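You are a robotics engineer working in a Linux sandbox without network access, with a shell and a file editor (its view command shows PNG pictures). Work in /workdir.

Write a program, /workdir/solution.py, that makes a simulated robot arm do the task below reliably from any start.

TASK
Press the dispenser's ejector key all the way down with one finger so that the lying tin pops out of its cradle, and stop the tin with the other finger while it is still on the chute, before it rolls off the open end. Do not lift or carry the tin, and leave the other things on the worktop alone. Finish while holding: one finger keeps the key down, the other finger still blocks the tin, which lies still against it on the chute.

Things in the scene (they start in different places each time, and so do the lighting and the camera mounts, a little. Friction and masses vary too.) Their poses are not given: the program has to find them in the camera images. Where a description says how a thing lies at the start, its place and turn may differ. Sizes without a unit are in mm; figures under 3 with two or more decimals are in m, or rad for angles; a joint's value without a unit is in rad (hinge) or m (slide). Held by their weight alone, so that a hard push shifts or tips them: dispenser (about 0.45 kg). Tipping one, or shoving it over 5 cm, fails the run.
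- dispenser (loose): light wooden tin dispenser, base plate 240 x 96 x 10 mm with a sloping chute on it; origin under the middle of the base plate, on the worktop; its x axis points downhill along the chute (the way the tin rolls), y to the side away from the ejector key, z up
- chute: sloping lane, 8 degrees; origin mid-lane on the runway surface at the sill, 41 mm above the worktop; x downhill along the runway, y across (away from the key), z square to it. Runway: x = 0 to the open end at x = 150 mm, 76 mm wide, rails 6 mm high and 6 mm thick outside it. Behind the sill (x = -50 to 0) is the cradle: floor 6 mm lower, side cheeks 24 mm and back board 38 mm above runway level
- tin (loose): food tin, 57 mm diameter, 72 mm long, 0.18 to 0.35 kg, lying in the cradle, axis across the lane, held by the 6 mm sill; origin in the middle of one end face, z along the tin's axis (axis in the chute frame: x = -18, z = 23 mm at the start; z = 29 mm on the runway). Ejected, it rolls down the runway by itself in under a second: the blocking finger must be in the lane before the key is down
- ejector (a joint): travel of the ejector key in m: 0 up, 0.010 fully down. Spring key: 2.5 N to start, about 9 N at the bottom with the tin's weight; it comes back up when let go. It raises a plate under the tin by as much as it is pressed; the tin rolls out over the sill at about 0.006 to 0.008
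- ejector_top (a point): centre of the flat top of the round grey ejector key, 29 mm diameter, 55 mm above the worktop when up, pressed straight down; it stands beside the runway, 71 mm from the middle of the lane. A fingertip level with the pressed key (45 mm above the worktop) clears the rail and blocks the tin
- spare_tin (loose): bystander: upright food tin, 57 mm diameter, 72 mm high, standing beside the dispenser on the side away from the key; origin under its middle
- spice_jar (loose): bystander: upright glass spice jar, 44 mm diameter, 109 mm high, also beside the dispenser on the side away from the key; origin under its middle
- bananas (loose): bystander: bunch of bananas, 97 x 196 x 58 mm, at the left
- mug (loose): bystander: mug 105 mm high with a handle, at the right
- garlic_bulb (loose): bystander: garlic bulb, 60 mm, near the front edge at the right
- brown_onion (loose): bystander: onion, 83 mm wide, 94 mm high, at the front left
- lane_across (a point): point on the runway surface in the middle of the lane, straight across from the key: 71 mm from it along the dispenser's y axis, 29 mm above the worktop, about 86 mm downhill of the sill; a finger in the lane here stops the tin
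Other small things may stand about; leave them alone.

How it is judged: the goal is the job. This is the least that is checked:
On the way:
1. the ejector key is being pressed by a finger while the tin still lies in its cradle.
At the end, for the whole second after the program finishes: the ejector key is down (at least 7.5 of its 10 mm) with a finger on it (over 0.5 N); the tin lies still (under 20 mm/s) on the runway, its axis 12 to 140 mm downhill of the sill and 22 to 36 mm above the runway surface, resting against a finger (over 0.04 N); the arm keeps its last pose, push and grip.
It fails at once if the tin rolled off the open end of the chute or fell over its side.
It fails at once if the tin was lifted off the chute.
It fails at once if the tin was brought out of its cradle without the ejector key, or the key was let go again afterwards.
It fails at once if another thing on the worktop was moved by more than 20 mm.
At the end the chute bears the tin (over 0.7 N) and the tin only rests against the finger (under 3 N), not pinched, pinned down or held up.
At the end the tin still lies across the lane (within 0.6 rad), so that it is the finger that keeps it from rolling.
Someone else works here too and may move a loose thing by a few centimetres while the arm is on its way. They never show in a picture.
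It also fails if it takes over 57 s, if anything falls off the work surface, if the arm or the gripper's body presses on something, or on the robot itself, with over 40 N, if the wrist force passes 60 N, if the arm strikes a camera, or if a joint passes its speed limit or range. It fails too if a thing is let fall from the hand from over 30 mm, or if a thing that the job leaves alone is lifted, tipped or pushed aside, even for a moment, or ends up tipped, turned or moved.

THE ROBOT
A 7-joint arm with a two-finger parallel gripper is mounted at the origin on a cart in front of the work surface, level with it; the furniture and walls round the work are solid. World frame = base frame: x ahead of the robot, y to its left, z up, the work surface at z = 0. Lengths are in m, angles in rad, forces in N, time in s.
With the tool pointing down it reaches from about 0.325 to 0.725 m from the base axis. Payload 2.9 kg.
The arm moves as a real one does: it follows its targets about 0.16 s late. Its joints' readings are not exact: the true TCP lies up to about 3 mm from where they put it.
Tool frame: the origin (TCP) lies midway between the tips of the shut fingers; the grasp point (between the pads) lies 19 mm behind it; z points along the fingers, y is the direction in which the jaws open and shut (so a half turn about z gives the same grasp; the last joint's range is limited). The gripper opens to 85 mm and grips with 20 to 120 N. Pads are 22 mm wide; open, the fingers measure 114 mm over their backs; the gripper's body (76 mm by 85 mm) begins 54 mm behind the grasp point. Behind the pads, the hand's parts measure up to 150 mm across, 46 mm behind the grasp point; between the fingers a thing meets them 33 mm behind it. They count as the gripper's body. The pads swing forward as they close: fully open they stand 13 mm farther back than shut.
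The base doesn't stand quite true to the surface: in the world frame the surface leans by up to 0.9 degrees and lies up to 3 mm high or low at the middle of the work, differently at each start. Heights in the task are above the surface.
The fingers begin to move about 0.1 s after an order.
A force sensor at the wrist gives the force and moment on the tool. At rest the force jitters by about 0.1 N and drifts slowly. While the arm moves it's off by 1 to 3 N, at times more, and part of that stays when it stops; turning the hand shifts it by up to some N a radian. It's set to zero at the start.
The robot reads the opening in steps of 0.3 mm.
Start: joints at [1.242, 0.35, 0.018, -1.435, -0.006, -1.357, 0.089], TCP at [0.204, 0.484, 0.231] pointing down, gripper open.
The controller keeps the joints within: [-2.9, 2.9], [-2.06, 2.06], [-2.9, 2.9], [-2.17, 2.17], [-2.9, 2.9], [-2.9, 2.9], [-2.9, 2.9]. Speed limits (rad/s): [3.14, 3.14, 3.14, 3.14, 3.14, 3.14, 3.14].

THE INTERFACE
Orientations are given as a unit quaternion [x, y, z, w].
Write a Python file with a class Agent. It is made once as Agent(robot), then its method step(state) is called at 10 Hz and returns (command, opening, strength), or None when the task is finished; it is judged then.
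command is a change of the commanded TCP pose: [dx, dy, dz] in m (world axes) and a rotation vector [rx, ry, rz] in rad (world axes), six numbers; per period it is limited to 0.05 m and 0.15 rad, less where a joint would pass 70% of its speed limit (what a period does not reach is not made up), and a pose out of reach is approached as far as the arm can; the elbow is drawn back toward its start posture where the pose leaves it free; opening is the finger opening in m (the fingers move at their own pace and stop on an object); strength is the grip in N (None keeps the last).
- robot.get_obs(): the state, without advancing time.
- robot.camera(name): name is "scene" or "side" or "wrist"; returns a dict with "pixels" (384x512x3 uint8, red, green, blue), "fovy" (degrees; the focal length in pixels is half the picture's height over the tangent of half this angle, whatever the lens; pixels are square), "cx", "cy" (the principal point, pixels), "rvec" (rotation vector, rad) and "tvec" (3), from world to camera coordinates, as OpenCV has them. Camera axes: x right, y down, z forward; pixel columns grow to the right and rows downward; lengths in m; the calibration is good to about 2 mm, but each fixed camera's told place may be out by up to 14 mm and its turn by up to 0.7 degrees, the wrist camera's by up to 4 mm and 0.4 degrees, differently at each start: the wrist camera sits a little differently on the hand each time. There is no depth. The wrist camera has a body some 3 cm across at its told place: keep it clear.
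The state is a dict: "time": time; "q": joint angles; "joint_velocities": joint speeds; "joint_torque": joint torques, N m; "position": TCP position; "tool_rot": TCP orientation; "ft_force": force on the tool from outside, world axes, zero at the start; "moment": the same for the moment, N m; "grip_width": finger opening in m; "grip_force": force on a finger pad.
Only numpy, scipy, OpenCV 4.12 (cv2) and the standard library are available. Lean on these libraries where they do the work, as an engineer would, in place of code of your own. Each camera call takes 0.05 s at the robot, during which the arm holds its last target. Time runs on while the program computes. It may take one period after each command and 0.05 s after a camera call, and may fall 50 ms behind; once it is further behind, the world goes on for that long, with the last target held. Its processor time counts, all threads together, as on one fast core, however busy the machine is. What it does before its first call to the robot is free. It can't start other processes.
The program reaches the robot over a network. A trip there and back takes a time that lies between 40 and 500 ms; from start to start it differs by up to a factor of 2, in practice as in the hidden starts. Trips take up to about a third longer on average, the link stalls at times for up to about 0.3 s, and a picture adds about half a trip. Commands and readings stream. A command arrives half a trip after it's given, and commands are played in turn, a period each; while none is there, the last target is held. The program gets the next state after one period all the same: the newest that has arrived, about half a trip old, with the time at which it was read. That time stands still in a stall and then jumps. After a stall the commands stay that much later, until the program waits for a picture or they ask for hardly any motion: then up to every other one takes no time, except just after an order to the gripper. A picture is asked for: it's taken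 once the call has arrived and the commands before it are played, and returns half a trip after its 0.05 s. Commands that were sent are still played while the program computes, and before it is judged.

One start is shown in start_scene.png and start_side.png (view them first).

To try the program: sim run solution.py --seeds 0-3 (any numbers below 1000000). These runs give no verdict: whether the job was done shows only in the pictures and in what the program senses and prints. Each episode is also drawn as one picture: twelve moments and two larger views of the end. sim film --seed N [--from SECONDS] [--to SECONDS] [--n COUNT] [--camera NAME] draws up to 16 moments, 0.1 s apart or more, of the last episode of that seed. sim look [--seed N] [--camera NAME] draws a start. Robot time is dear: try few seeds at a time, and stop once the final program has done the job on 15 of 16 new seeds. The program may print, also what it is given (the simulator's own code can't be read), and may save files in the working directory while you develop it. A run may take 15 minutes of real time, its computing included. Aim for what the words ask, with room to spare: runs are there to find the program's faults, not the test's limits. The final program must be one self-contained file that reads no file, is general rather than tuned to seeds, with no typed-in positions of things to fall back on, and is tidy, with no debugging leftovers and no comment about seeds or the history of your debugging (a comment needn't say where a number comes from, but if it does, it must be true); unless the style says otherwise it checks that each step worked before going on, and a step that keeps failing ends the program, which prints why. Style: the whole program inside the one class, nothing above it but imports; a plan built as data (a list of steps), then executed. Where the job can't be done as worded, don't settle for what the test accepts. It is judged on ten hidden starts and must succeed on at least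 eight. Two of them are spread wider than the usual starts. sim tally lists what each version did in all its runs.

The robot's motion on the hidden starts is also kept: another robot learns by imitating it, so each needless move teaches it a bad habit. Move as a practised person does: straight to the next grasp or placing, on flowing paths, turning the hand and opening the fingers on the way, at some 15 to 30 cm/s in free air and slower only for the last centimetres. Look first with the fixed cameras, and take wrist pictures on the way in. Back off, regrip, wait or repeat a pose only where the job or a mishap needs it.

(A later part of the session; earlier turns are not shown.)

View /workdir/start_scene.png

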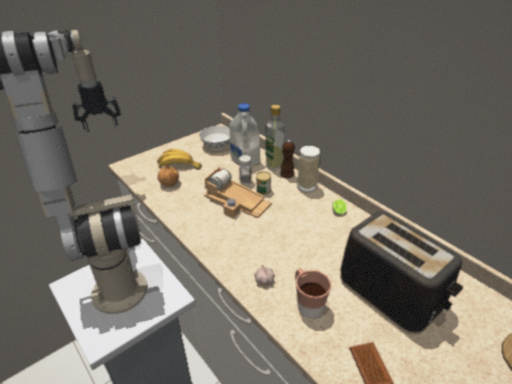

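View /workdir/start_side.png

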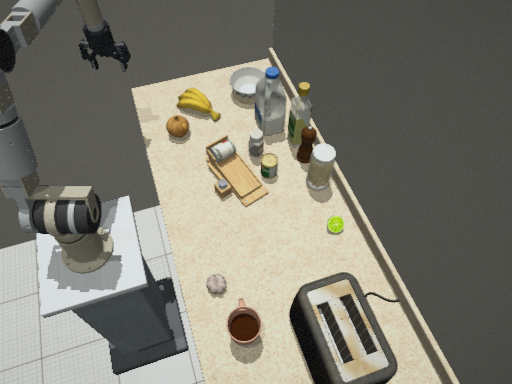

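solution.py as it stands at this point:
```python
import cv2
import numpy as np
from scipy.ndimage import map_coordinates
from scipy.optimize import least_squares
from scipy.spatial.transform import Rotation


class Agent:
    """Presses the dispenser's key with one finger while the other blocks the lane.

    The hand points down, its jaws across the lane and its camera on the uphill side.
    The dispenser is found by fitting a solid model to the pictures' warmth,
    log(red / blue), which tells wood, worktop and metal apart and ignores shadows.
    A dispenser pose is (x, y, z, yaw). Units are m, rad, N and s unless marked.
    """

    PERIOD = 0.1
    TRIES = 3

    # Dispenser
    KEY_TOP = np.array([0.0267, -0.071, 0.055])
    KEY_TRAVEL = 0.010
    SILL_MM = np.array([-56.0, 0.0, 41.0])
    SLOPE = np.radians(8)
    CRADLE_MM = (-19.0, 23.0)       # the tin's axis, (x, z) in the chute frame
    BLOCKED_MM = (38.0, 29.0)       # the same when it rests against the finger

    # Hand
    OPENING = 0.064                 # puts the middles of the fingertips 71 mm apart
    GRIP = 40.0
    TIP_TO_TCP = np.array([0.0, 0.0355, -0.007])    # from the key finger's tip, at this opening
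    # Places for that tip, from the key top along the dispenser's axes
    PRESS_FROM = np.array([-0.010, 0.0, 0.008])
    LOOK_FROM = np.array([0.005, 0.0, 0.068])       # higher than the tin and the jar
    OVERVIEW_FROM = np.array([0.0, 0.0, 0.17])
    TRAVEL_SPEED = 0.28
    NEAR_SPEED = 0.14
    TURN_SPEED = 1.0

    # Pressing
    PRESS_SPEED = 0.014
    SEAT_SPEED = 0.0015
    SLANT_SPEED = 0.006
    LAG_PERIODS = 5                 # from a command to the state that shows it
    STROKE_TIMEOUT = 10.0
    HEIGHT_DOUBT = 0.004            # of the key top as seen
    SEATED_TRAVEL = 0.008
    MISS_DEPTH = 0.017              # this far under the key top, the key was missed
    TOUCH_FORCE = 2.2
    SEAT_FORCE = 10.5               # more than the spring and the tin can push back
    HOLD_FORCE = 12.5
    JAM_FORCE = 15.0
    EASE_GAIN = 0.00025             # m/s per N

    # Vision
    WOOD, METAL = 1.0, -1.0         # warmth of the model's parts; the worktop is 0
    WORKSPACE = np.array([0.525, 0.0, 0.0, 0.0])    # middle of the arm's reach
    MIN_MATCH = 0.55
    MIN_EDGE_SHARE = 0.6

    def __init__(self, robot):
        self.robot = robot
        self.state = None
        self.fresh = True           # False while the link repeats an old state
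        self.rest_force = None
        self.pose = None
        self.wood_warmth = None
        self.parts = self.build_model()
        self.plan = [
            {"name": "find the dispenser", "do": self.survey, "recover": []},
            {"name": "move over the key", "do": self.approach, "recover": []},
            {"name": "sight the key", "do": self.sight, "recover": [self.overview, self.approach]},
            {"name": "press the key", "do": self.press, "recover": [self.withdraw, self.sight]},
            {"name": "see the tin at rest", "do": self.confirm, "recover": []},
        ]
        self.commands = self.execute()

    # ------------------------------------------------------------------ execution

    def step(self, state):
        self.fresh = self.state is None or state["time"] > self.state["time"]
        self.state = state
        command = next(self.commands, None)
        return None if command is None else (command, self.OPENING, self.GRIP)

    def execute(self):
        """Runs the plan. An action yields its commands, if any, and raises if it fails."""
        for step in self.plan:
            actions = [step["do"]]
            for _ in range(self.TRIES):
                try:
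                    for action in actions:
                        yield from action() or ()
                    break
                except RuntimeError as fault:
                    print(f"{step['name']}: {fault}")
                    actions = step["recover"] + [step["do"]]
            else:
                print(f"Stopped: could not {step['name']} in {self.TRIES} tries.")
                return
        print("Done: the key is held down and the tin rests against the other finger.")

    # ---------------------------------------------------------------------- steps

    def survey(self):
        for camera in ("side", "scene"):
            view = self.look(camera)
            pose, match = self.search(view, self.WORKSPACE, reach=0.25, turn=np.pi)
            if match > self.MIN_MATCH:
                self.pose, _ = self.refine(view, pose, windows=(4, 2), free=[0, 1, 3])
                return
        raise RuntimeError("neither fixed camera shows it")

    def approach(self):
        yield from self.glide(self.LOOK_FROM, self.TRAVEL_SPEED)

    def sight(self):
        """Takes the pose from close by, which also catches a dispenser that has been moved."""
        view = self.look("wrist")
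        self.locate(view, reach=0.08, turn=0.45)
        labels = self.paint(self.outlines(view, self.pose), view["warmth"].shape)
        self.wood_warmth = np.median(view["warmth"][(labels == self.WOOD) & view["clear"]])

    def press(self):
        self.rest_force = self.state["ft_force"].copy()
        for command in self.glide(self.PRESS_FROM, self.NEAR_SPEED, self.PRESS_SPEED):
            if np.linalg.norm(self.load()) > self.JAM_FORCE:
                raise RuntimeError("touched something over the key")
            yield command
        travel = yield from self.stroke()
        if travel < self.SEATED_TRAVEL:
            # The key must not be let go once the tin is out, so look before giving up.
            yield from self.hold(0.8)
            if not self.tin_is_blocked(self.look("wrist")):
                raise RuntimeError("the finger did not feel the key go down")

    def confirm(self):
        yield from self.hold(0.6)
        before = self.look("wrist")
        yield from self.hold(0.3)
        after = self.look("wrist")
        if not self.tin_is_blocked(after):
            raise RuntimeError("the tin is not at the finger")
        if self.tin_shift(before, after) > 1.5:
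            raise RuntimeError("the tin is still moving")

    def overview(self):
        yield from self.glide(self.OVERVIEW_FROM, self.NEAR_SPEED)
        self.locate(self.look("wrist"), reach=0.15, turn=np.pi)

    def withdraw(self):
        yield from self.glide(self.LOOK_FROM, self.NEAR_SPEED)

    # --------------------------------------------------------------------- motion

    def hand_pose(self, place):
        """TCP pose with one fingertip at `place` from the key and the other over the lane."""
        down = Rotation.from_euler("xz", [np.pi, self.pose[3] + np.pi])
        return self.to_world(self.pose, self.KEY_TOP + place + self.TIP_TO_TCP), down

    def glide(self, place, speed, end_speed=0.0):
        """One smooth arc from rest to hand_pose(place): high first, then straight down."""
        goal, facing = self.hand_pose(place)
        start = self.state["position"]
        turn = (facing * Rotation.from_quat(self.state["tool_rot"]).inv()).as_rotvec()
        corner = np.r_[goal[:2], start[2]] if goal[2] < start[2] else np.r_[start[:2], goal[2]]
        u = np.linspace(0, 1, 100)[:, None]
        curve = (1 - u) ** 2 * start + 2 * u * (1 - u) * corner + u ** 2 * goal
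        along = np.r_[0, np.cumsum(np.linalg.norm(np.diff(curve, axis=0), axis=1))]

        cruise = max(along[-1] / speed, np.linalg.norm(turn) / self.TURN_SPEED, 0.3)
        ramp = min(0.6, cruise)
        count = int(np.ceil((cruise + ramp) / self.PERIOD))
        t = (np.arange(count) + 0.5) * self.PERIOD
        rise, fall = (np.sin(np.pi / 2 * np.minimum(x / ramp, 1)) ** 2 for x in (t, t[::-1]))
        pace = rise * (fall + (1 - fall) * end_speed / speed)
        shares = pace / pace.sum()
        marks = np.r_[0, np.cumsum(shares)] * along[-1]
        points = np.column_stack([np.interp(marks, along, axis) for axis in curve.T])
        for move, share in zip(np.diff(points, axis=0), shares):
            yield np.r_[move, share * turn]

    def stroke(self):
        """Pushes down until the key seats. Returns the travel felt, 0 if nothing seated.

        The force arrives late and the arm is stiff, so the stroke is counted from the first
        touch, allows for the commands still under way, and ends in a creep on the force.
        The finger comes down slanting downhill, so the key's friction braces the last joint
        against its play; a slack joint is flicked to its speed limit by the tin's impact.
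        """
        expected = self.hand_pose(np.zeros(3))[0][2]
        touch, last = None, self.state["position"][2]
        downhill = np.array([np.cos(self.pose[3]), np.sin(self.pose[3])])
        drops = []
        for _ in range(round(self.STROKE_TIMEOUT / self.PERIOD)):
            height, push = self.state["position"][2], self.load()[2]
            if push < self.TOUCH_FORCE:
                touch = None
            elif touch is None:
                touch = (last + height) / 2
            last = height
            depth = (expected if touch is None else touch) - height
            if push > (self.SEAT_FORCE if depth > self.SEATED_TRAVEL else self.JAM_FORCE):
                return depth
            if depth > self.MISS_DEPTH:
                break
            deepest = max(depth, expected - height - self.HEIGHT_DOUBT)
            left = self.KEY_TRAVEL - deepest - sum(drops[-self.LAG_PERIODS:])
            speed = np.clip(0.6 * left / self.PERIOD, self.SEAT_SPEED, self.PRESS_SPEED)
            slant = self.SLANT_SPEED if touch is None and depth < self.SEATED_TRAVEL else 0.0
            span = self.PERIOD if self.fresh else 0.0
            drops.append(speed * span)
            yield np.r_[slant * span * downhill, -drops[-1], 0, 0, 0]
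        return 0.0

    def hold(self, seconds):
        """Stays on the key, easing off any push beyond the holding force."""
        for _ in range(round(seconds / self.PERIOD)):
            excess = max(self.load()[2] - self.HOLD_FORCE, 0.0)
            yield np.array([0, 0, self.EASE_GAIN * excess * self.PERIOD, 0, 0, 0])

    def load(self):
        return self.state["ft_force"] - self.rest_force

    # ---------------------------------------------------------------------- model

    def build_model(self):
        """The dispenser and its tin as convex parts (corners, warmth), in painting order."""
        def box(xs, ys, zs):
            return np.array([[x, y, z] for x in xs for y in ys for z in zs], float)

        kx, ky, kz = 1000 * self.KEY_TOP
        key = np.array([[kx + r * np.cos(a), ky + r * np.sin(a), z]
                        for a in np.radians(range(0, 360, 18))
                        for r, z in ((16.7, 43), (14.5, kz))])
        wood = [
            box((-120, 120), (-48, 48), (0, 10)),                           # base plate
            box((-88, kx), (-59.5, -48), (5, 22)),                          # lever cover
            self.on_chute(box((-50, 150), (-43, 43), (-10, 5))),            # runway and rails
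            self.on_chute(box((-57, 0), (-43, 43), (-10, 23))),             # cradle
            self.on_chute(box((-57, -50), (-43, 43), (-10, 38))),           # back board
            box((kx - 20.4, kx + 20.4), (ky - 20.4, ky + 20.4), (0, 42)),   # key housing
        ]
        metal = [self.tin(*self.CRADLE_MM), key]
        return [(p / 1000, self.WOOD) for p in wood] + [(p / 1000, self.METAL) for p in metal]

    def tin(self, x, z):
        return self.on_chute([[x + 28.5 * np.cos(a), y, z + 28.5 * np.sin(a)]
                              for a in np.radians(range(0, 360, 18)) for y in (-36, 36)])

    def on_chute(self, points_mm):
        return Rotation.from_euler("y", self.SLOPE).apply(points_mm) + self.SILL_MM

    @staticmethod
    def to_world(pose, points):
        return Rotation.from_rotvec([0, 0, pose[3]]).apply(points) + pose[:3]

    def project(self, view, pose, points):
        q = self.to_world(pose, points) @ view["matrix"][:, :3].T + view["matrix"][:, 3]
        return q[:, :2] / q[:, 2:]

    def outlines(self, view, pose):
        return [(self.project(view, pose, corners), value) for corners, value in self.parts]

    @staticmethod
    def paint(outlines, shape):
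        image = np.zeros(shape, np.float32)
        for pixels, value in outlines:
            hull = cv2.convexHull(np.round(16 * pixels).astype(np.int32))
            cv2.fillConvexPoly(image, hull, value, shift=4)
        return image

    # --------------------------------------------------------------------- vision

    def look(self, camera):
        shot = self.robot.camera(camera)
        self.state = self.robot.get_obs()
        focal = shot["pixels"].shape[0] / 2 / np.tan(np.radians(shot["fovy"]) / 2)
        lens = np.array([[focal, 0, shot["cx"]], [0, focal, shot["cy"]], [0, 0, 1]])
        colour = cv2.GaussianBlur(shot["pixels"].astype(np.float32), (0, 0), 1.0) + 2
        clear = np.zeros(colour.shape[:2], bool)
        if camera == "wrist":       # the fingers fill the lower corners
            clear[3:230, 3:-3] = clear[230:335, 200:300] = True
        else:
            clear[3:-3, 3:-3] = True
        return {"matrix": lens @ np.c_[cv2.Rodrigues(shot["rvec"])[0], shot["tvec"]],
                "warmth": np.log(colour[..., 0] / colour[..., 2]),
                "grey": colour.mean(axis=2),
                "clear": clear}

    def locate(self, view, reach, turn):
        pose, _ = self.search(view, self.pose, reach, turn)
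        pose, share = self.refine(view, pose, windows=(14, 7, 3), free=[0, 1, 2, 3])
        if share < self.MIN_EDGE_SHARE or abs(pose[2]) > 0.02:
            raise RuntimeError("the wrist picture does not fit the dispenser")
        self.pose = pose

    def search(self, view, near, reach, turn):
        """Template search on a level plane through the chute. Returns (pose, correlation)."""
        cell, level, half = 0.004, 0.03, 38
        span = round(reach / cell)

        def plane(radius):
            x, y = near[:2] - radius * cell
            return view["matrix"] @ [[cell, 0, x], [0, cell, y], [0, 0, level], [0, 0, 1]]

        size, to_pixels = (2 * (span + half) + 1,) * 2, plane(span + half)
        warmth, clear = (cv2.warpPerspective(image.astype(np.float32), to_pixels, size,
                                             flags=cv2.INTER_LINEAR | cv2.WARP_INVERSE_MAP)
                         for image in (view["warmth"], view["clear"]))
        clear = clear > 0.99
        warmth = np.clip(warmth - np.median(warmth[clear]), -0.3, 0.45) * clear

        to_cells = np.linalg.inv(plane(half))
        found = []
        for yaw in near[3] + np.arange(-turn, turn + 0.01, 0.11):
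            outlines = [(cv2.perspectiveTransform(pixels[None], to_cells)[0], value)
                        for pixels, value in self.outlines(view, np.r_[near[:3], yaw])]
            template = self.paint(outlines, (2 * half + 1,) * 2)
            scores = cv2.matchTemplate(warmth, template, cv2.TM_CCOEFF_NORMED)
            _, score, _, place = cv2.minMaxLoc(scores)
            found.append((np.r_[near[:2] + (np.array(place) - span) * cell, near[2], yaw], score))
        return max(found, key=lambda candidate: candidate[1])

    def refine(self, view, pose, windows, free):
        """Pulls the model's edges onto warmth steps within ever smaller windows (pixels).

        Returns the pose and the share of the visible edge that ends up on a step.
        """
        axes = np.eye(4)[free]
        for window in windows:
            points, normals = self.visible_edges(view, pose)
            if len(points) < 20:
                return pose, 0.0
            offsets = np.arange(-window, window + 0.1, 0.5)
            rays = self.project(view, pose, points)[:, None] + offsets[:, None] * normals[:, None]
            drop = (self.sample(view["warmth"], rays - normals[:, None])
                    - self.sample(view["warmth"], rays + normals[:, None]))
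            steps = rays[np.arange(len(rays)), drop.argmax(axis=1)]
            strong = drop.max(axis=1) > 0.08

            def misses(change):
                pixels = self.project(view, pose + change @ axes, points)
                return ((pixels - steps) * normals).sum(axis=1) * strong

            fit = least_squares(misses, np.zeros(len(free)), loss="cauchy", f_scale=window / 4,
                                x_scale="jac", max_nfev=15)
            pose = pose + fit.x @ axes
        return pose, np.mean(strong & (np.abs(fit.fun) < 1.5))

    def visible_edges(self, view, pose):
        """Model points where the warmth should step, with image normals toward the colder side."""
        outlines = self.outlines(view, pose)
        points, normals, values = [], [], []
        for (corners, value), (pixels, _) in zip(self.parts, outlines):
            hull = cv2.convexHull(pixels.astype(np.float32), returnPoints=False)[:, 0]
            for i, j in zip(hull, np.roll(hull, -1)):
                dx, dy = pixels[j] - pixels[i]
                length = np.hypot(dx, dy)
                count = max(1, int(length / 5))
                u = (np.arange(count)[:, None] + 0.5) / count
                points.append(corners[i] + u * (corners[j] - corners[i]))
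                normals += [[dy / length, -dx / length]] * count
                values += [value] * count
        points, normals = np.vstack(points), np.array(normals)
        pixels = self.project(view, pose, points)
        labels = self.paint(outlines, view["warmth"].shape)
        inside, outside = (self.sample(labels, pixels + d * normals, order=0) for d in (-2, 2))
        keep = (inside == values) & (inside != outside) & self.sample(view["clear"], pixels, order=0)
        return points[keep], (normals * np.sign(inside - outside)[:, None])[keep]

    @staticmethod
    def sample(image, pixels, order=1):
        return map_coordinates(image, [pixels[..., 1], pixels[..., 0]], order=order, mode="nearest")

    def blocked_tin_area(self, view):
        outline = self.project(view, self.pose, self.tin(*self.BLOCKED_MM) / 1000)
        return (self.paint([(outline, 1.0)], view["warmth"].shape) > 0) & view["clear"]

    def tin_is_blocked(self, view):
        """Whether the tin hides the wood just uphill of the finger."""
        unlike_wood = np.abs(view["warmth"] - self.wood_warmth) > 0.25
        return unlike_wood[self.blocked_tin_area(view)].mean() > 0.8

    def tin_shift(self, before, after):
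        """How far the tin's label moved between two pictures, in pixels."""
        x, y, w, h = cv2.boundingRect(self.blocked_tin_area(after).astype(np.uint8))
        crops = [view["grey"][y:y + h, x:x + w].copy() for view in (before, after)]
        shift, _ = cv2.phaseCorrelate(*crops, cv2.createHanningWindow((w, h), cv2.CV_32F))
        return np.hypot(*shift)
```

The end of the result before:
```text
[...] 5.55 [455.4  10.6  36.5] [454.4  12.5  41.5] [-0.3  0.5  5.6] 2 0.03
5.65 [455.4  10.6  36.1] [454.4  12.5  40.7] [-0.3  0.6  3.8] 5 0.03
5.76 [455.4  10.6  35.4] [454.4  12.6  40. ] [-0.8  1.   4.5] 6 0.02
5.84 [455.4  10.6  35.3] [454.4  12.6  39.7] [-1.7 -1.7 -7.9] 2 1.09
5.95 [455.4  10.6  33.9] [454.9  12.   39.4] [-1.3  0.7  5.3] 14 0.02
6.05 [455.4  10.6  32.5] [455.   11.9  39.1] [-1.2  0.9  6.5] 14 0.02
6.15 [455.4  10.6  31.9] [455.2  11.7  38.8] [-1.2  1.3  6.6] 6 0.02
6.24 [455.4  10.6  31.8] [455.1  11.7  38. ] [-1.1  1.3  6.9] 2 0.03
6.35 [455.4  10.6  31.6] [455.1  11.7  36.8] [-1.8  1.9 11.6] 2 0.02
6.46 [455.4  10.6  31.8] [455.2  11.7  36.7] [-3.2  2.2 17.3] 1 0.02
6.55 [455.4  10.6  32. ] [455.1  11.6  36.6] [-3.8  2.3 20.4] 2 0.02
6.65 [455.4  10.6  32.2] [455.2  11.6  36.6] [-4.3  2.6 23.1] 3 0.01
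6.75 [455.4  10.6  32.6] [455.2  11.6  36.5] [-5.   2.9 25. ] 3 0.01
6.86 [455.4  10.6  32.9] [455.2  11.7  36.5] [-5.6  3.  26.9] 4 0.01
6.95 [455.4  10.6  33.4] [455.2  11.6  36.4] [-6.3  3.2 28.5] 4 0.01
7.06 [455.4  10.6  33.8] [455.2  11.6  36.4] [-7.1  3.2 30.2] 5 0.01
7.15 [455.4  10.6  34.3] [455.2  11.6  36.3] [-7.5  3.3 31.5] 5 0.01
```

```bash
cd /workdir; python3 - <<'E'
s=open('solution.py').read()
def rep(a,b):
    global s
    assert a in s,a
    s=s.replace(a,b)
a=s.index("        drops = []\n"); b=s.index("        return 0.0\n\n    def hold")
s=s[:a]+'''        drops, pushes = [], [0.0]
        for _ in range(round(self.STROKE_TIMEOUT / self.PERIOD)):
            if not self.fresh:
                yield np.zeros(6)
                continue
            height = self.state["position"][2]
            pushes = [pushes[-1], self.load()[2]]       # the tin's impact can spoil one reading
            if max(pushes) < self.TOUCH_FORCE:
                touch = None
            elif touch is None:
                touch = (last + height) / 2
            last = height
            depth = (expected if touch is None else touch) - height
            if min(pushes) > (self.SEAT_FORCE if depth > self.SEATED_TRAVEL else self.JAM_FORCE):
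                return depth
            if depth > self.MISS_DEPTH:
                break
            deepest = max(depth, expected - height - self.HEIGHT_DOUBT)
            left = self.KEY_TRAVEL - deepest - sum(drops[-self.LAG_PERIODS:])
            speed = np.clip(0.6 * left / self.PERIOD, self.SEAT_SPEED, self.PRESS_SPEED)
            slant = self.SLANT_SPEED if touch is None and depth < self.HEIGHT_DOUBT else 0.0
            drops.append(speed * self.PERIOD)
            yield np.r_[slant * downhill, -speed, 0, 0, 0] * self.PERIOD
'''+s[b:]
rep("SEAT_FORCE = 10.5               # more than the spring and the tin can push back","SEAT_FORCE = 9.0                # more than the spring pushes back once the tin is off")
rep("JAM_FORCE = 15.0","JAM_FORCE = 12.0")
rep("SLANT_SPEED = 0.006","SLANT_SPEED = 0.0075")
rep("[-0.010, 0.0, 0.008]","[-0.011, 0.0, 0.008]")
open('solution.py','w').write(s)
E
inj(){ cat solution.py wrap.txt > t.py; cat >> t.py <<E
B2=Agent
class Agent(B2):
    n=0
    def $1(s):
        super().$1(); s.n+=1
        if s.n==1: s.pose=np.r_[s.to_world(s.pose,np.array([$2,$3,0.])),s.pose[3]+$4]
E
sim run t.py --seeds $5 | grep -v drawn; }
inj survey -0.035 0.02 0.25 15; inj survey 0.12 -0.04 0 16; inj sight 0.0 -0.035 0 17; inj sight 0.034 0.0 0 18
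python3 - <<'E'
import pickle,glob,numpy as np,cv2
ims=[]
for f in sorted(glob.glob('data/r_*')):
    p=[c['pixels'][40:330,120:370,::-1] for n,c,_ in pickle.load(open(f,'rb'))['pics'] if n=='side']
    if len(p)>1 and not any(np.array_equal(p[0],q) for q,_ in ims): ims.append((p[0],cv2.addWeighted(p[0],.5,p[-1],.5,0)))
ims=[b for a,b in ims]; print(len(ims))
while len(ims)%5: ims.append(ims[0]*0)
cv2.imwrite('m.png',cv2.resize(np.vstack([np.hstack(ims[i:i+5]) for i in range(0,len(ims),5)]),None,fx=1.6,fy=1.6))
E
```

View /workdir/m.png

```text
seed 15: ran (10.36 s, 0.05 s of it while the program computed)
  peaks (forces smoothed over 0.04 s; joint_speed as a share of its limit): {'wrist_N': 23.94, 'joint_speed': 0.22}
  printed:
    t 0.2 fit [  503.6    75.1     0.  -2105.7] 0.85
    t 3.2 fit [  506.7    78.1    -1.2 -2127.1] 0.82
    t 7.0 travel 10.9 end-expected [ 2.4  4.  -1.3]
    dispenser moved [ 0.1 -1.5  0.  12. ] 0.77
    shift 0.24 cover 0.92
    Done: the key is held down and the tin rests against the other finger.
    final F [-0.1  1.9 20.9] q7 -0.80
1 run
seed 16: ran (8.03 s, 0.2 s of it while the program computed)
  peaks (forces smoothed over 0.04 s; joint_speed as a share of its limit): {'wrist_N': 1.4, 'joint_speed': 0.28}
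  printed:
    t 0.2 fit [  573.1   -53.7     0.  -1741.6] 0.90
    t 3.9 fit [  556.5  -113.    -11.  -2060.1] 0.06
    sight the key: the wrist picture does not fit the dispenser
    t 5.4 fit [  592.2  -114.6    -6.4 -3103.6] 0.12
    sight the key: the wrist picture does not fit the dispenser
    t 6.4 fit [  596.2  -114.5    -5.5 -3102.3] 0.12
    sight the key: the wrist picture does not fit the dispenser
    Stopped: could not sight the key in 3 tries.
    final F [-0.1 -0.  -0.1] q7 -1.73
1 run
seed 17: ran (23.16 s, 0.05 s of it while the program computed)
  peaks (forces smoothed over 0.04 s; joint_speed as a share of its limit): {'wrist_N': 13.64, 'joint_speed': 0.31}
  printed:
    t 0.2 fit [  551.4  -148.5     0.  -1725. ] 0.93
    t 3.9 fit [  564.4  -137.1     0.7 -1741.5] 0.91
    t 12.5 travel 0.0 end-expected [ 0.2  2.7 -7. ]
    press the key: the finger did not feel the key go down
    t 15.2 fit [  564.   -137.8     0.7 -1747.4] 0.91
    t 19.9 travel 10.1 end-expected [ 0.7  2.4 -2.7]
    dispenser moved [-0.6  0.1  0.  13.1] 0.83
    shift 0.07 cover 0.95
    Done: the key is held down and the tin rests against the other finger.
    final F [-1.2  2.  13.1] q7 -1.59
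1 run
seed 18: ran (23.47 s, 0.05 s of it while the program computed)
  peaks (forces smoothed over 0.04 s; joint_speed as a share of its limit): {'wrist_N': 13.78, 'joint_speed': 0.29}
  printed:
    t 0.2 fit [  575.3   -14.1     0.  -2070.3] 0.98
    t 3.7 fit [  578.8   -33.8     2.9 -2085.1] 0.85
    t 12.3 travel 0.0 end-expected [ 0.3  1.3 -7.1]
    press the key: the finger did not feel the key go down
    t 15.1 fit [  579.6   -34.1     4.  -2086.5] 0.87
    t 20.2 travel 10.6 end-expected [ 2.   2.2 -3. ]
    dispenser moved [-0.5  0.   0.   6.3] 0.87
    shift 0.03 cover 0.94
    Done: the key is held down and the tin rests against the other finger.
    final F [ 0.8  3.5 13.4] q7 -1.04
1 run
14
```

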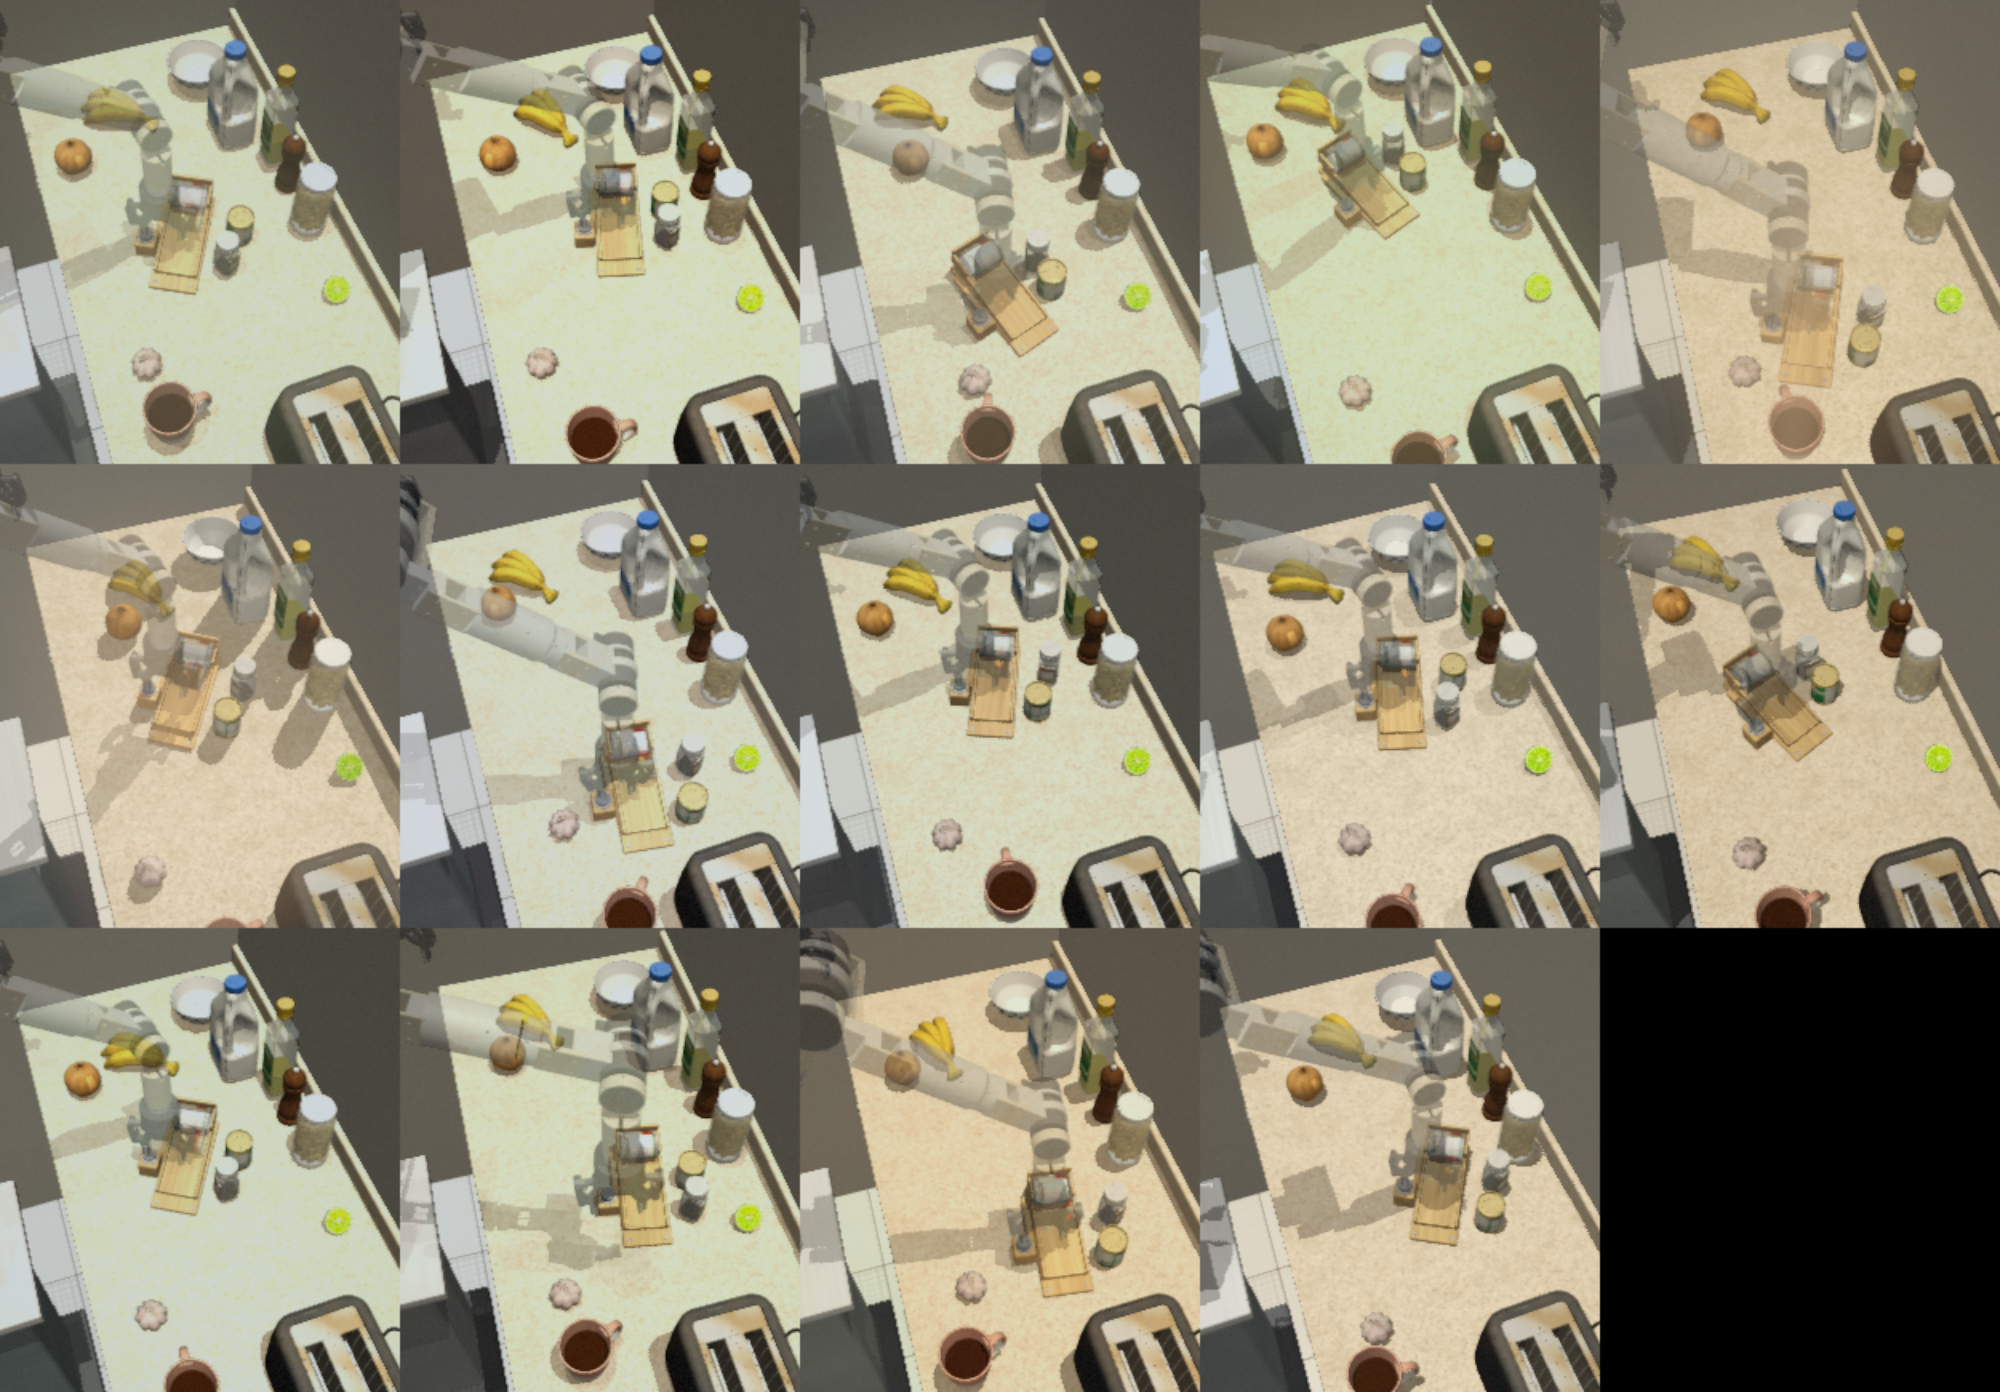

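```bash
cd /workdir; cat > o2.py <<'E'
import pickle,glob,numpy as np
from solution import Agent
np.set_printoptions(precision=1,suppress=True,linewidth=150)
class Fake:
    def camera(s,n): return s.c
    def get_obs(s): return None
r=Fake(); a=Agent(r); seen=set()
for f in sorted(glob.glob('data/p1*'))+sorted(glob.glob('data/r_*'))[::-1]:
    P=[p for p in pickle.load(open(f,'rb'))['pics'] if p[0]=='side']
    k=tuple(P[0][1]['tvec'])
    if len(P)<2 or (k in seen): continue
    seen.add(k); o=[]
    for n,c,st in (P[0],P[-1]):
        r.c=c; v=a.look(n); p,m=a.search(v,a.WORKSPACE,.25,np.pi); q,s=a.refine(v,p,(4,2),[0,1,3]); o.append((q,m,s))
    print(o[0][0]*1e3,'%.2f %.2f'%o[0][1:],'| z %.2f'%st['position'][2],(o[1][0]-o[0][0])*1e3,'%.2f %.2f'%o[1][1:])
E
python3 o2.py
```

```text
[  528.5    38.1     0.  -2148.7] 0.80 0.97 | z 0.11 [-0.5 -0.4  0.   5.3] 0.74 0.82
[  554.5    49.5     0.  -1050.2] 0.77 0.83 | z 0.11 [-0.1 -0.1  0.   3.5] 0.59 0.79
[  547.9    49.2     0.  -2048.5] 0.81 0.99 | z 0.11 [0.1 0.8 0.  2.2] 0.76 0.87
[  575.3   -14.1     0.  -2070.3] 0.79 0.98 | z 0.04 [-25.2 -52.7   0.   60.2] 0.53 0.46
[  551.4  -148.5     0.  -1725. ] 0.72 0.93 | z 0.04 [ 223.3  337.6    0.  -479.1] 0.58 0.15
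[  573.1   -53.7     0.  -1741.6] 0.72 0.90 | z 0.22 [ -19.2  -68.5    0.  -143.8] 0.51 0.19
[  503.6    75.1     0.  -2105.7] 0.71 0.85 | z 0.04 [ 276.6   68.9    0.  3865. ] 0.55 0.32
[  474.5    34.1     0.  -1134. ] 0.79 0.81 | z 0.04 [ 294.   157.9    0.  -911.9] 0.56 0.13
[  532.1    71.4     0.  -1859.2] 0.80 0.94 | z 0.04 [-1.4 -0.6  0.  11.5] 0.58 0.65
[  523.3   104.4     0.  -1934.9] 0.79 0.98 | z 0.04 [ 253.2   57.5    0.  3871.5] 0.58 0.20
[  529.8  -146.4     0.  -1726. ] 0.65 0.88 | z 0.04 [-23.7 -33.    0.  512.4] 0.49 0.22
[  552.5    88.8     0.  -1822.7] 0.70 0.88 | z 0.04 [-0.8 -1.8  0.  14.5] 0.59 0.69
[  491.1    47.8     0.  -2070.2] 0.73 0.89 | z 0.04 [-0.8 -0.5  0.  19.2] 0.63 0.68
[  506.    160.7     0.  -1230. ] 0.70 0.82 | z 0.04 [ 0.6 -4.1  0.  47.5] 0.58 0.65
[  498.5   104.      0.  -2122.4] 0.78 0.95 | z 0.03 [-0.7  0.1  0.   6.7] 0.69 0.64
[  476.6  -113.7     0.  -1990.2] 0.73 0.88 | z 0.04 [-1.1 -0.6  0.  13.4] 0.60 0.61
[  484.3   -73.4     0.  -1239.5] 0.75 0.85 | z 0.04 [ 288.6  226.1    0.  2983. ] 0.63 0.17
```

```bash
cd /workdir; python3 - <<'E'
s=open('solution.py').read()
def rep(a,b):
    global s
    assert a in s,a
    s=s.replace(a,b)
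def cut(a,b,new):
    global s
    i=s.index(a); j=s.index(b,i); s=s[:i]+new+s[j:]
cut("    def survey","    def approach",'''    def survey(self):
        for camera in ("side", "scene"):
            pose = self.locate(self.look(camera), self.WORKSPACE, reach=0.25, turn=np.pi,
                               windows=(4, 2), free=[0, 1, 3])
            if pose is not None:
                self.pose = pose
                return
        raise RuntimeError("neither fixed camera shows the dispenser")

''')
rep("""        self.locate(view, reach=0.08, turn=0.45)
""","""        pose = self.locate(view, self.pose, reach=0.08, turn=0.45,
                           windows=(14, 7, 3), free=[0, 1, 2, 3])
        if pose is None:
            raise RuntimeError("the wrist picture does not fit the dispenser")
        self.pose = pose
""")
cut("    def overview","    def withdraw","")
rep("[self.overview, self.approach]","[self.survey, self.approach]")
rep("    OVERVIEW_FROM = np.array([0.0, 0.0, 0.17])\n","")
rep("    MIN_MATCH = 0.55\n","    CANDIDATES = 8\n    MAX_HEIGHT_ERROR = 0.02\n")
cut("    def locate","    def search",'''    def locate(self, view, near, reach, turn, windows, free):
        """The best-matching pose whose edges are borne out by the picture, or None."""
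        for candidate in self.search(view, near, reach, turn)[:self.CANDIDATES]:
            pose, share = self.refine(view, candidate, windows, free)
            if share > self.MIN_EDGE_SHARE and abs(pose[2]) < self.MAX_HEIGHT_ERROR:
                return pose
        return None

''')
rep("Returns (pose, correlation).","Returns poses, best first.")
rep("        return max(found, key=lambda candidate: candidate[1])","        return [pose for pose, _ in sorted(found, key=lambda candidate: -candidate[1])]")
open('solution.py','w').write(s)
E
cat > o3.py <<'E'
import pickle,glob,numpy as np,time
from solution import Agent
np.set_printoptions(precision=1,suppress=True,linewidth=150)
class Fake:
    def camera(s,n): return s.c
    def get_obs(s): return None
r=Fake(); a=Agent(r); seen=set(); rng=np.random.default_rng(1)
for f in sorted(glob.glob('data/p[12]*'))+sorted(glob.glob('data/r_*'))[::-1]:
    A=pickle.load(open(f,'rb'))['pics']; P=[p for p in A if p[0]=='side']
    k=tuple(P[0][1]['tvec'])
    if k in seen: continue
    seen.add(k); o=[]
    for n,c,st in (P[0],P[-1]):
        r.c=c; o.append(a.locate(a.look(n),a.WORKSPACE,.25,np.pi,(4,2),[0,1,3]))
    r.c=[p for p in A if p[0]=='wrist' and p[2]['position'][2]<.14][0][1]; v=a.look('wrist'); W=[a.locate(v,o[0]+rng.uniform(-1,1,4)*[.04,.04,0,.3],.08,.45,(14,7,3),[0,1,2,3]) for i in range(15)]
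    G=np.array([w for w in W if w is not None])
    print(o[0]*1e3,None if o[1] is None else (o[1]-o[0])*1e3,'wrist',len(G),np.ptp(G,axis=0)*1e3 if len(G) else '')
E
python3 o3.py; cat solution.py | sed -n 1,215p
```

```text
[  528.5    38.1     0.  -2148.7] [-0.5 -0.4  0.   5.3] wrist 15 [0.  0.  0.1 0.2]
[  554.5    49.5     0.  -1050.2] [-0.1 -0.1  0.   3.5] wrist 15 [0.  0.  0.1 0.6]
[  547.9    49.2     0.  -2048.5] [0.1 0.8 0.  2.2] wrist 12 [0.  0.  0.2 0.3]
[  547.      0.5     0.  -1481.2] None wrist 15 [0.  0.1 0.1 0.7]
[  575.3   -14.1     0.  -2070.3] None wrist 15 [0.1 0.3 0.4 0.8]
[  551.4  -148.5     0.  -1725. ] None wrist 15 [0.  0.  0.1 0.5]
[  573.1   -53.7     0.  -1741.6] None wrist 15 [0.1 0.  0.1 0.7]
[  503.6    75.1     0.  -2105.7] [-1.  -0.7  0.  21. ] wrist 15 [0.  0.  0.  0.6]
[  474.5    34.1     0.  -1134. ] None wrist 15 [0.  0.  0.2 0.7]
[  532.1    71.4     0.  -1859.2] [-1.4 -0.6  0.  11.5] wrist 15 [0.  0.1 0.1 0.4]
[  523.3   104.4     0.  -1934.9] [-1.  -0.3  0.   0.3] wrist 15 [0.  0.  0.1 0.6]
[  529.8  -146.4     0.  -1726. ] None wrist 15 [0.  0.  0.1 0.5]
[  552.5    88.8     0.  -1822.7] [-0.8 -1.8  0.  14.5] wrist 15 [0.  0.  0.2 1.3]
[  491.1    47.8     0.  -2070.2] [-0.8 -0.5  0.  19.2] wrist 15 [0.1 0.1 0.1 0.7]
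[  506.    160.7     0.  -1230. ] [ 0.6 -4.1  0.  47.5] wrist 15 [0.  0.1 0.1 0.6]
[  498.5   104.      0.  -2122.4] [-0.7  0.1  0.   6.7] wrist 15 [0.  0.  0.2 0.6]
[  476.6  -113.7     0.  -1990.2] [-1.1 -0.6  0.  13.4] wrist 15 [0.  0.  0.1 0.4]
[  484.3   -73.4     0.  -1239.5] [ 0.3 -0.6  0.  -9.2] wrist 15 [0.  0.  0.1 0.5]
[  503.3    -6.1     0.  -1894.3] [0. 0. 0. 0.] wrist 15 [0.  0.  0.1 0.3]
import cv2
import numpy as np
from scipy.ndimage import map_coordinates
from scipy.optimize import least_squares
from scipy.spatial.transform import Rotation


class Agent:
    """Presses the dispenser's key with one finger while the other blocks the lane.

    The hand points down, its jaws across the lane and its camera on the uphill side.
    The dispenser is found by fitting a solid model to the pictures' warmth,
    log(red / blue), which tells wood, worktop and metal apart and ignores shadows.
    A dispenser pose is (x, y, z, yaw). Units are m, rad, N and s unless marked.
    """

    PERIOD = 0.1
    TRIES = 3

    # Dispenser
    KEY_TOP = np.array([0.0267, -0.071, 0.055])
    KEY_TRAVEL = 0.010
    SILL_MM = np.array([-56.0, 0.0, 41.0])
    SLOPE = np.radians(8)
    CRADLE_MM = (-19.0, 23.0)       # the tin's axis, (x, z) in the chute frame
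    BLOCKED_MM = (38.0, 29.0)       # the same when it rests against the finger

    # Hand
    OPENING = 0.064                 # puts the middles of the fingertips 71 mm apart
    GRIP = 40.0
    TIP_TO_TCP = np.array([0.0, 0.0355, -0.007])    # from the key finger's tip, at this opening
    # Places for that tip, from the key top along the dispenser's axes
    PRESS_FROM = np.array([-0.011, 0.0, 0.008])
    LOOK_FROM = np.array([0.005, 0.0, 0.068])       # higher than the tin and the jar
    TRAVEL_SPEED = 0.28
    NEAR_SPEED = 0.14
    TURN_SPEED = 1.0

    # Pressing
    PRESS_SPEED = 0.014
    SEAT_SPEED = 0.0015
    SLANT_SPEED = 0.0075
    LAG_PERIODS = 5                 # from a command to the state that shows it
    STROKE_TIMEOUT = 10.0
    HEIGHT_DOUBT = 0.004            # of the key top as seen
    SEATED_TRAVEL = 0.008
    MISS_DEPTH = 0.017              # this far under the key top, the key was missed
    TOUCH_FORCE = 2.2
    SEAT_FORCE = 9.0                # more than the spring pushes back once the tin is off
    HOLD_FORCE = 12.5
    JAM_FORCE = 12.0
    EASE_GAIN = 0.00025             # m/s per N

    # Vision
    WOOD, METAL = 1.0, -1.0         # warmth of the model's parts; the worktop is 0
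    WORKSPACE = np.array([0.525, 0.0, 0.0, 0.0])    # middle of the arm's reach
    CANDIDATES = 8
    MAX_HEIGHT_ERROR = 0.02
    MIN_EDGE_SHARE = 0.6

    def __init__(self, robot):
        self.robot = robot
        self.state = None
        self.fresh = True           # False while the link repeats an old state
        self.rest_force = None
        self.pose = None
        self.wood_warmth = None
        self.parts = self.build_model()
        self.plan = [
            {"name": "find the dispenser", "do": self.survey, "recover": []},
            {"name": "move over the key", "do": self.approach, "recover": []},
            {"name": "sight the key", "do": self.sight, "recover": [self.survey, self.approach]},
            {"name": "press the key", "do": self.press, "recover": [self.withdraw, self.sight]},
            {"name": "see the tin at rest", "do": self.confirm, "recover": []},
        ]
        self.commands = self.execute()

    # ------------------------------------------------------------------ execution

    def step(self, state):
        self.fresh = self.state is None or state["time"] > self.state["time"]
        self.state = state
        command = next(self.commands, None)
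        return None if command is None else (command, self.OPENING, self.GRIP)

    def execute(self):
        """Runs the plan. An action yields its commands, if any, and raises if it fails."""
        for step in self.plan:
            actions = [step["do"]]
            for _ in range(self.TRIES):
                try:
                    for action in actions:
                        yield from action() or ()
                    break
                except RuntimeError as fault:
                    print(f"{step['name']}: {fault}")
                    actions = step["recover"] + [step["do"]]
            else:
                print(f"Stopped: could not {step['name']} in {self.TRIES} tries.")
                return
        print("Done: the key is held down and the tin rests against the other finger.")

    # ---------------------------------------------------------------------- steps

    def survey(self):
        for camera in ("side", "scene"):
            pose = self.locate(self.look(camera), self.WORKSPACE, reach=0.25, turn=np.pi,
                               windows=(4, 2), free=[0, 1, 3])
            if pose is not None:
                self.pose = pose
                return
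        raise RuntimeError("neither fixed camera shows the dispenser")

    def approach(self):
        yield from self.glide(self.LOOK_FROM, self.TRAVEL_SPEED)

    def sight(self):
        """Takes the pose from close by, which also catches a dispenser that has been moved."""
        view = self.look("wrist")
        pose = self.locate(view, self.pose, reach=0.08, turn=0.45,
                           windows=(14, 7, 3), free=[0, 1, 2, 3])
        if pose is None:
            raise RuntimeError("the wrist picture does not fit the dispenser")
        self.pose = pose
        labels = self.paint(self.outlines(view, self.pose), view["warmth"].shape)
        self.wood_warmth = np.median(view["warmth"][(labels == self.WOOD) & view["clear"]])

    def press(self):
        self.rest_force = self.state["ft_force"].copy()
        for command in self.glide(self.PRESS_FROM, self.NEAR_SPEED, self.PRESS_SPEED):
            if np.linalg.norm(self.load()) > self.JAM_FORCE:
                raise RuntimeError("touched something over the key")
            yield command
        travel = yield from self.stroke()
        if travel < self.SEATED_TRAVEL:
            # The key must not be let go once the tin is out, so look before giving up.
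            yield from self.hold(0.8)
            if not self.tin_is_blocked(self.look("wrist")):
                raise RuntimeError("the finger did not feel the key go down")

    def confirm(self):
        yield from self.hold(0.6)
        before = self.look("wrist")
        yield from self.hold(0.3)
        after = self.look("wrist")
        if not self.tin_is_blocked(after):
            raise RuntimeError("the tin is not at the finger")
        if self.tin_shift(before, after) > 1.5:
            raise RuntimeError("the tin is still moving")

    def withdraw(self):
        yield from self.glide(self.LOOK_FROM, self.NEAR_SPEED)

    # --------------------------------------------------------------------- motion

    def hand_pose(self, place):
        """TCP pose with one fingertip at `place` from the key and the other over the lane."""
        down = Rotation.from_euler("xz", [np.pi, self.pose[3] + np.pi])
        return self.to_world(self.pose, self.KEY_TOP + place + self.TIP_TO_TCP), down

    def glide(self, place, speed, end_speed=0.0):
        """One smooth arc from rest to hand_pose(place): high first, then straight down."""
        goal, facing = self.hand_pose(place)
        start = self.state["position"]
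        turn = (facing * Rotation.from_quat(self.state["tool_rot"]).inv()).as_rotvec()
        corner = np.r_[goal[:2], start[2]] if goal[2] < start[2] else np.r_[start[:2], goal[2]]
        u = np.linspace(0, 1, 100)[:, None]
        curve = (1 - u) ** 2 * start + 2 * u * (1 - u) * corner + u ** 2 * goal
        along = np.r_[0, np.cumsum(np.linalg.norm(np.diff(curve, axis=0), axis=1))]

        cruise = max(along[-1] / speed, np.linalg.norm(turn) / self.TURN_SPEED, 0.3)
        ramp = min(0.6, cruise)
        count = int(np.ceil((cruise + ramp) / self.PERIOD))
        t = (np.arange(count) + 0.5) * self.PERIOD
        rise, fall = (np.sin(np.pi / 2 * np.minimum(x / ramp, 1)) ** 2 for x in (t, t[::-1]))
        pace = rise * (fall + (1 - fall) * end_speed / speed)
        shares = pace / pace.sum()
        marks = np.r_[0, np.cumsum(shares)] * along[-1]
        points = np.column_stack([np.interp(marks, along, axis) for axis in curve.T])
        for move, share in zip(np.diff(points, axis=0), shares):
            yield np.r_[move, share * turn]

    def stroke(self):
        """Pushes down until the key seats. Returns the travel felt, 0 if nothing seated.

        The force arrives late and the arm is stiff, so the stroke is counted from the first
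        touch, allows for the commands still under way, and ends in a creep on the force.
        The finger comes down slanting downhill, so the key's friction braces the last joint
        against its play; a slack joint is flicked to its speed limit by the tin's impact.
        """
        expected = self.hand_pose(np.zeros(3))[0][2]
        touch, last = None, self.state["position"][2]
        downhill = np.array([np.cos(self.pose[3]), np.sin(self.pose[3])])
        drops, pushes = [], [0.0]
        for _ in range(round(self.STROKE_TIMEOUT / self.PERIOD)):
            if not self.fresh:
                yield np.zeros(6)
                continue
            height = self.state["position"][2]
            pushes = [pushes[-1], self.load()[2]]       # the tin's impact can spoil one reading
            if max(pushes) < self.TOUCH_FORCE:
                touch = None
            elif touch is None:
                touch = (last + height) / 2
            last = height
            depth = (expected if touch is None else touch) - height
            if min(pushes) > (self.SEAT_FORCE if depth > self.SEATED_TRAVEL else self.JAM_FORCE):
                return depth
            if depth > self.MISS_DEPTH:
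                break
            deepest = max(depth, expected - height - self.HEIGHT_DOUBT)
            left = self.KEY_TRAVEL - deepest - sum(drops[-self.LAG_PERIODS:])
            speed = np.clip(0.6 * left / self.PERIOD, self.SEAT_SPEED, self.PRESS_SPEED)
            slant = self.SLANT_SPEED if touch is None and depth < self.HEIGHT_DOUBT else 0.0
            drops.append(speed * self.PERIOD)
```

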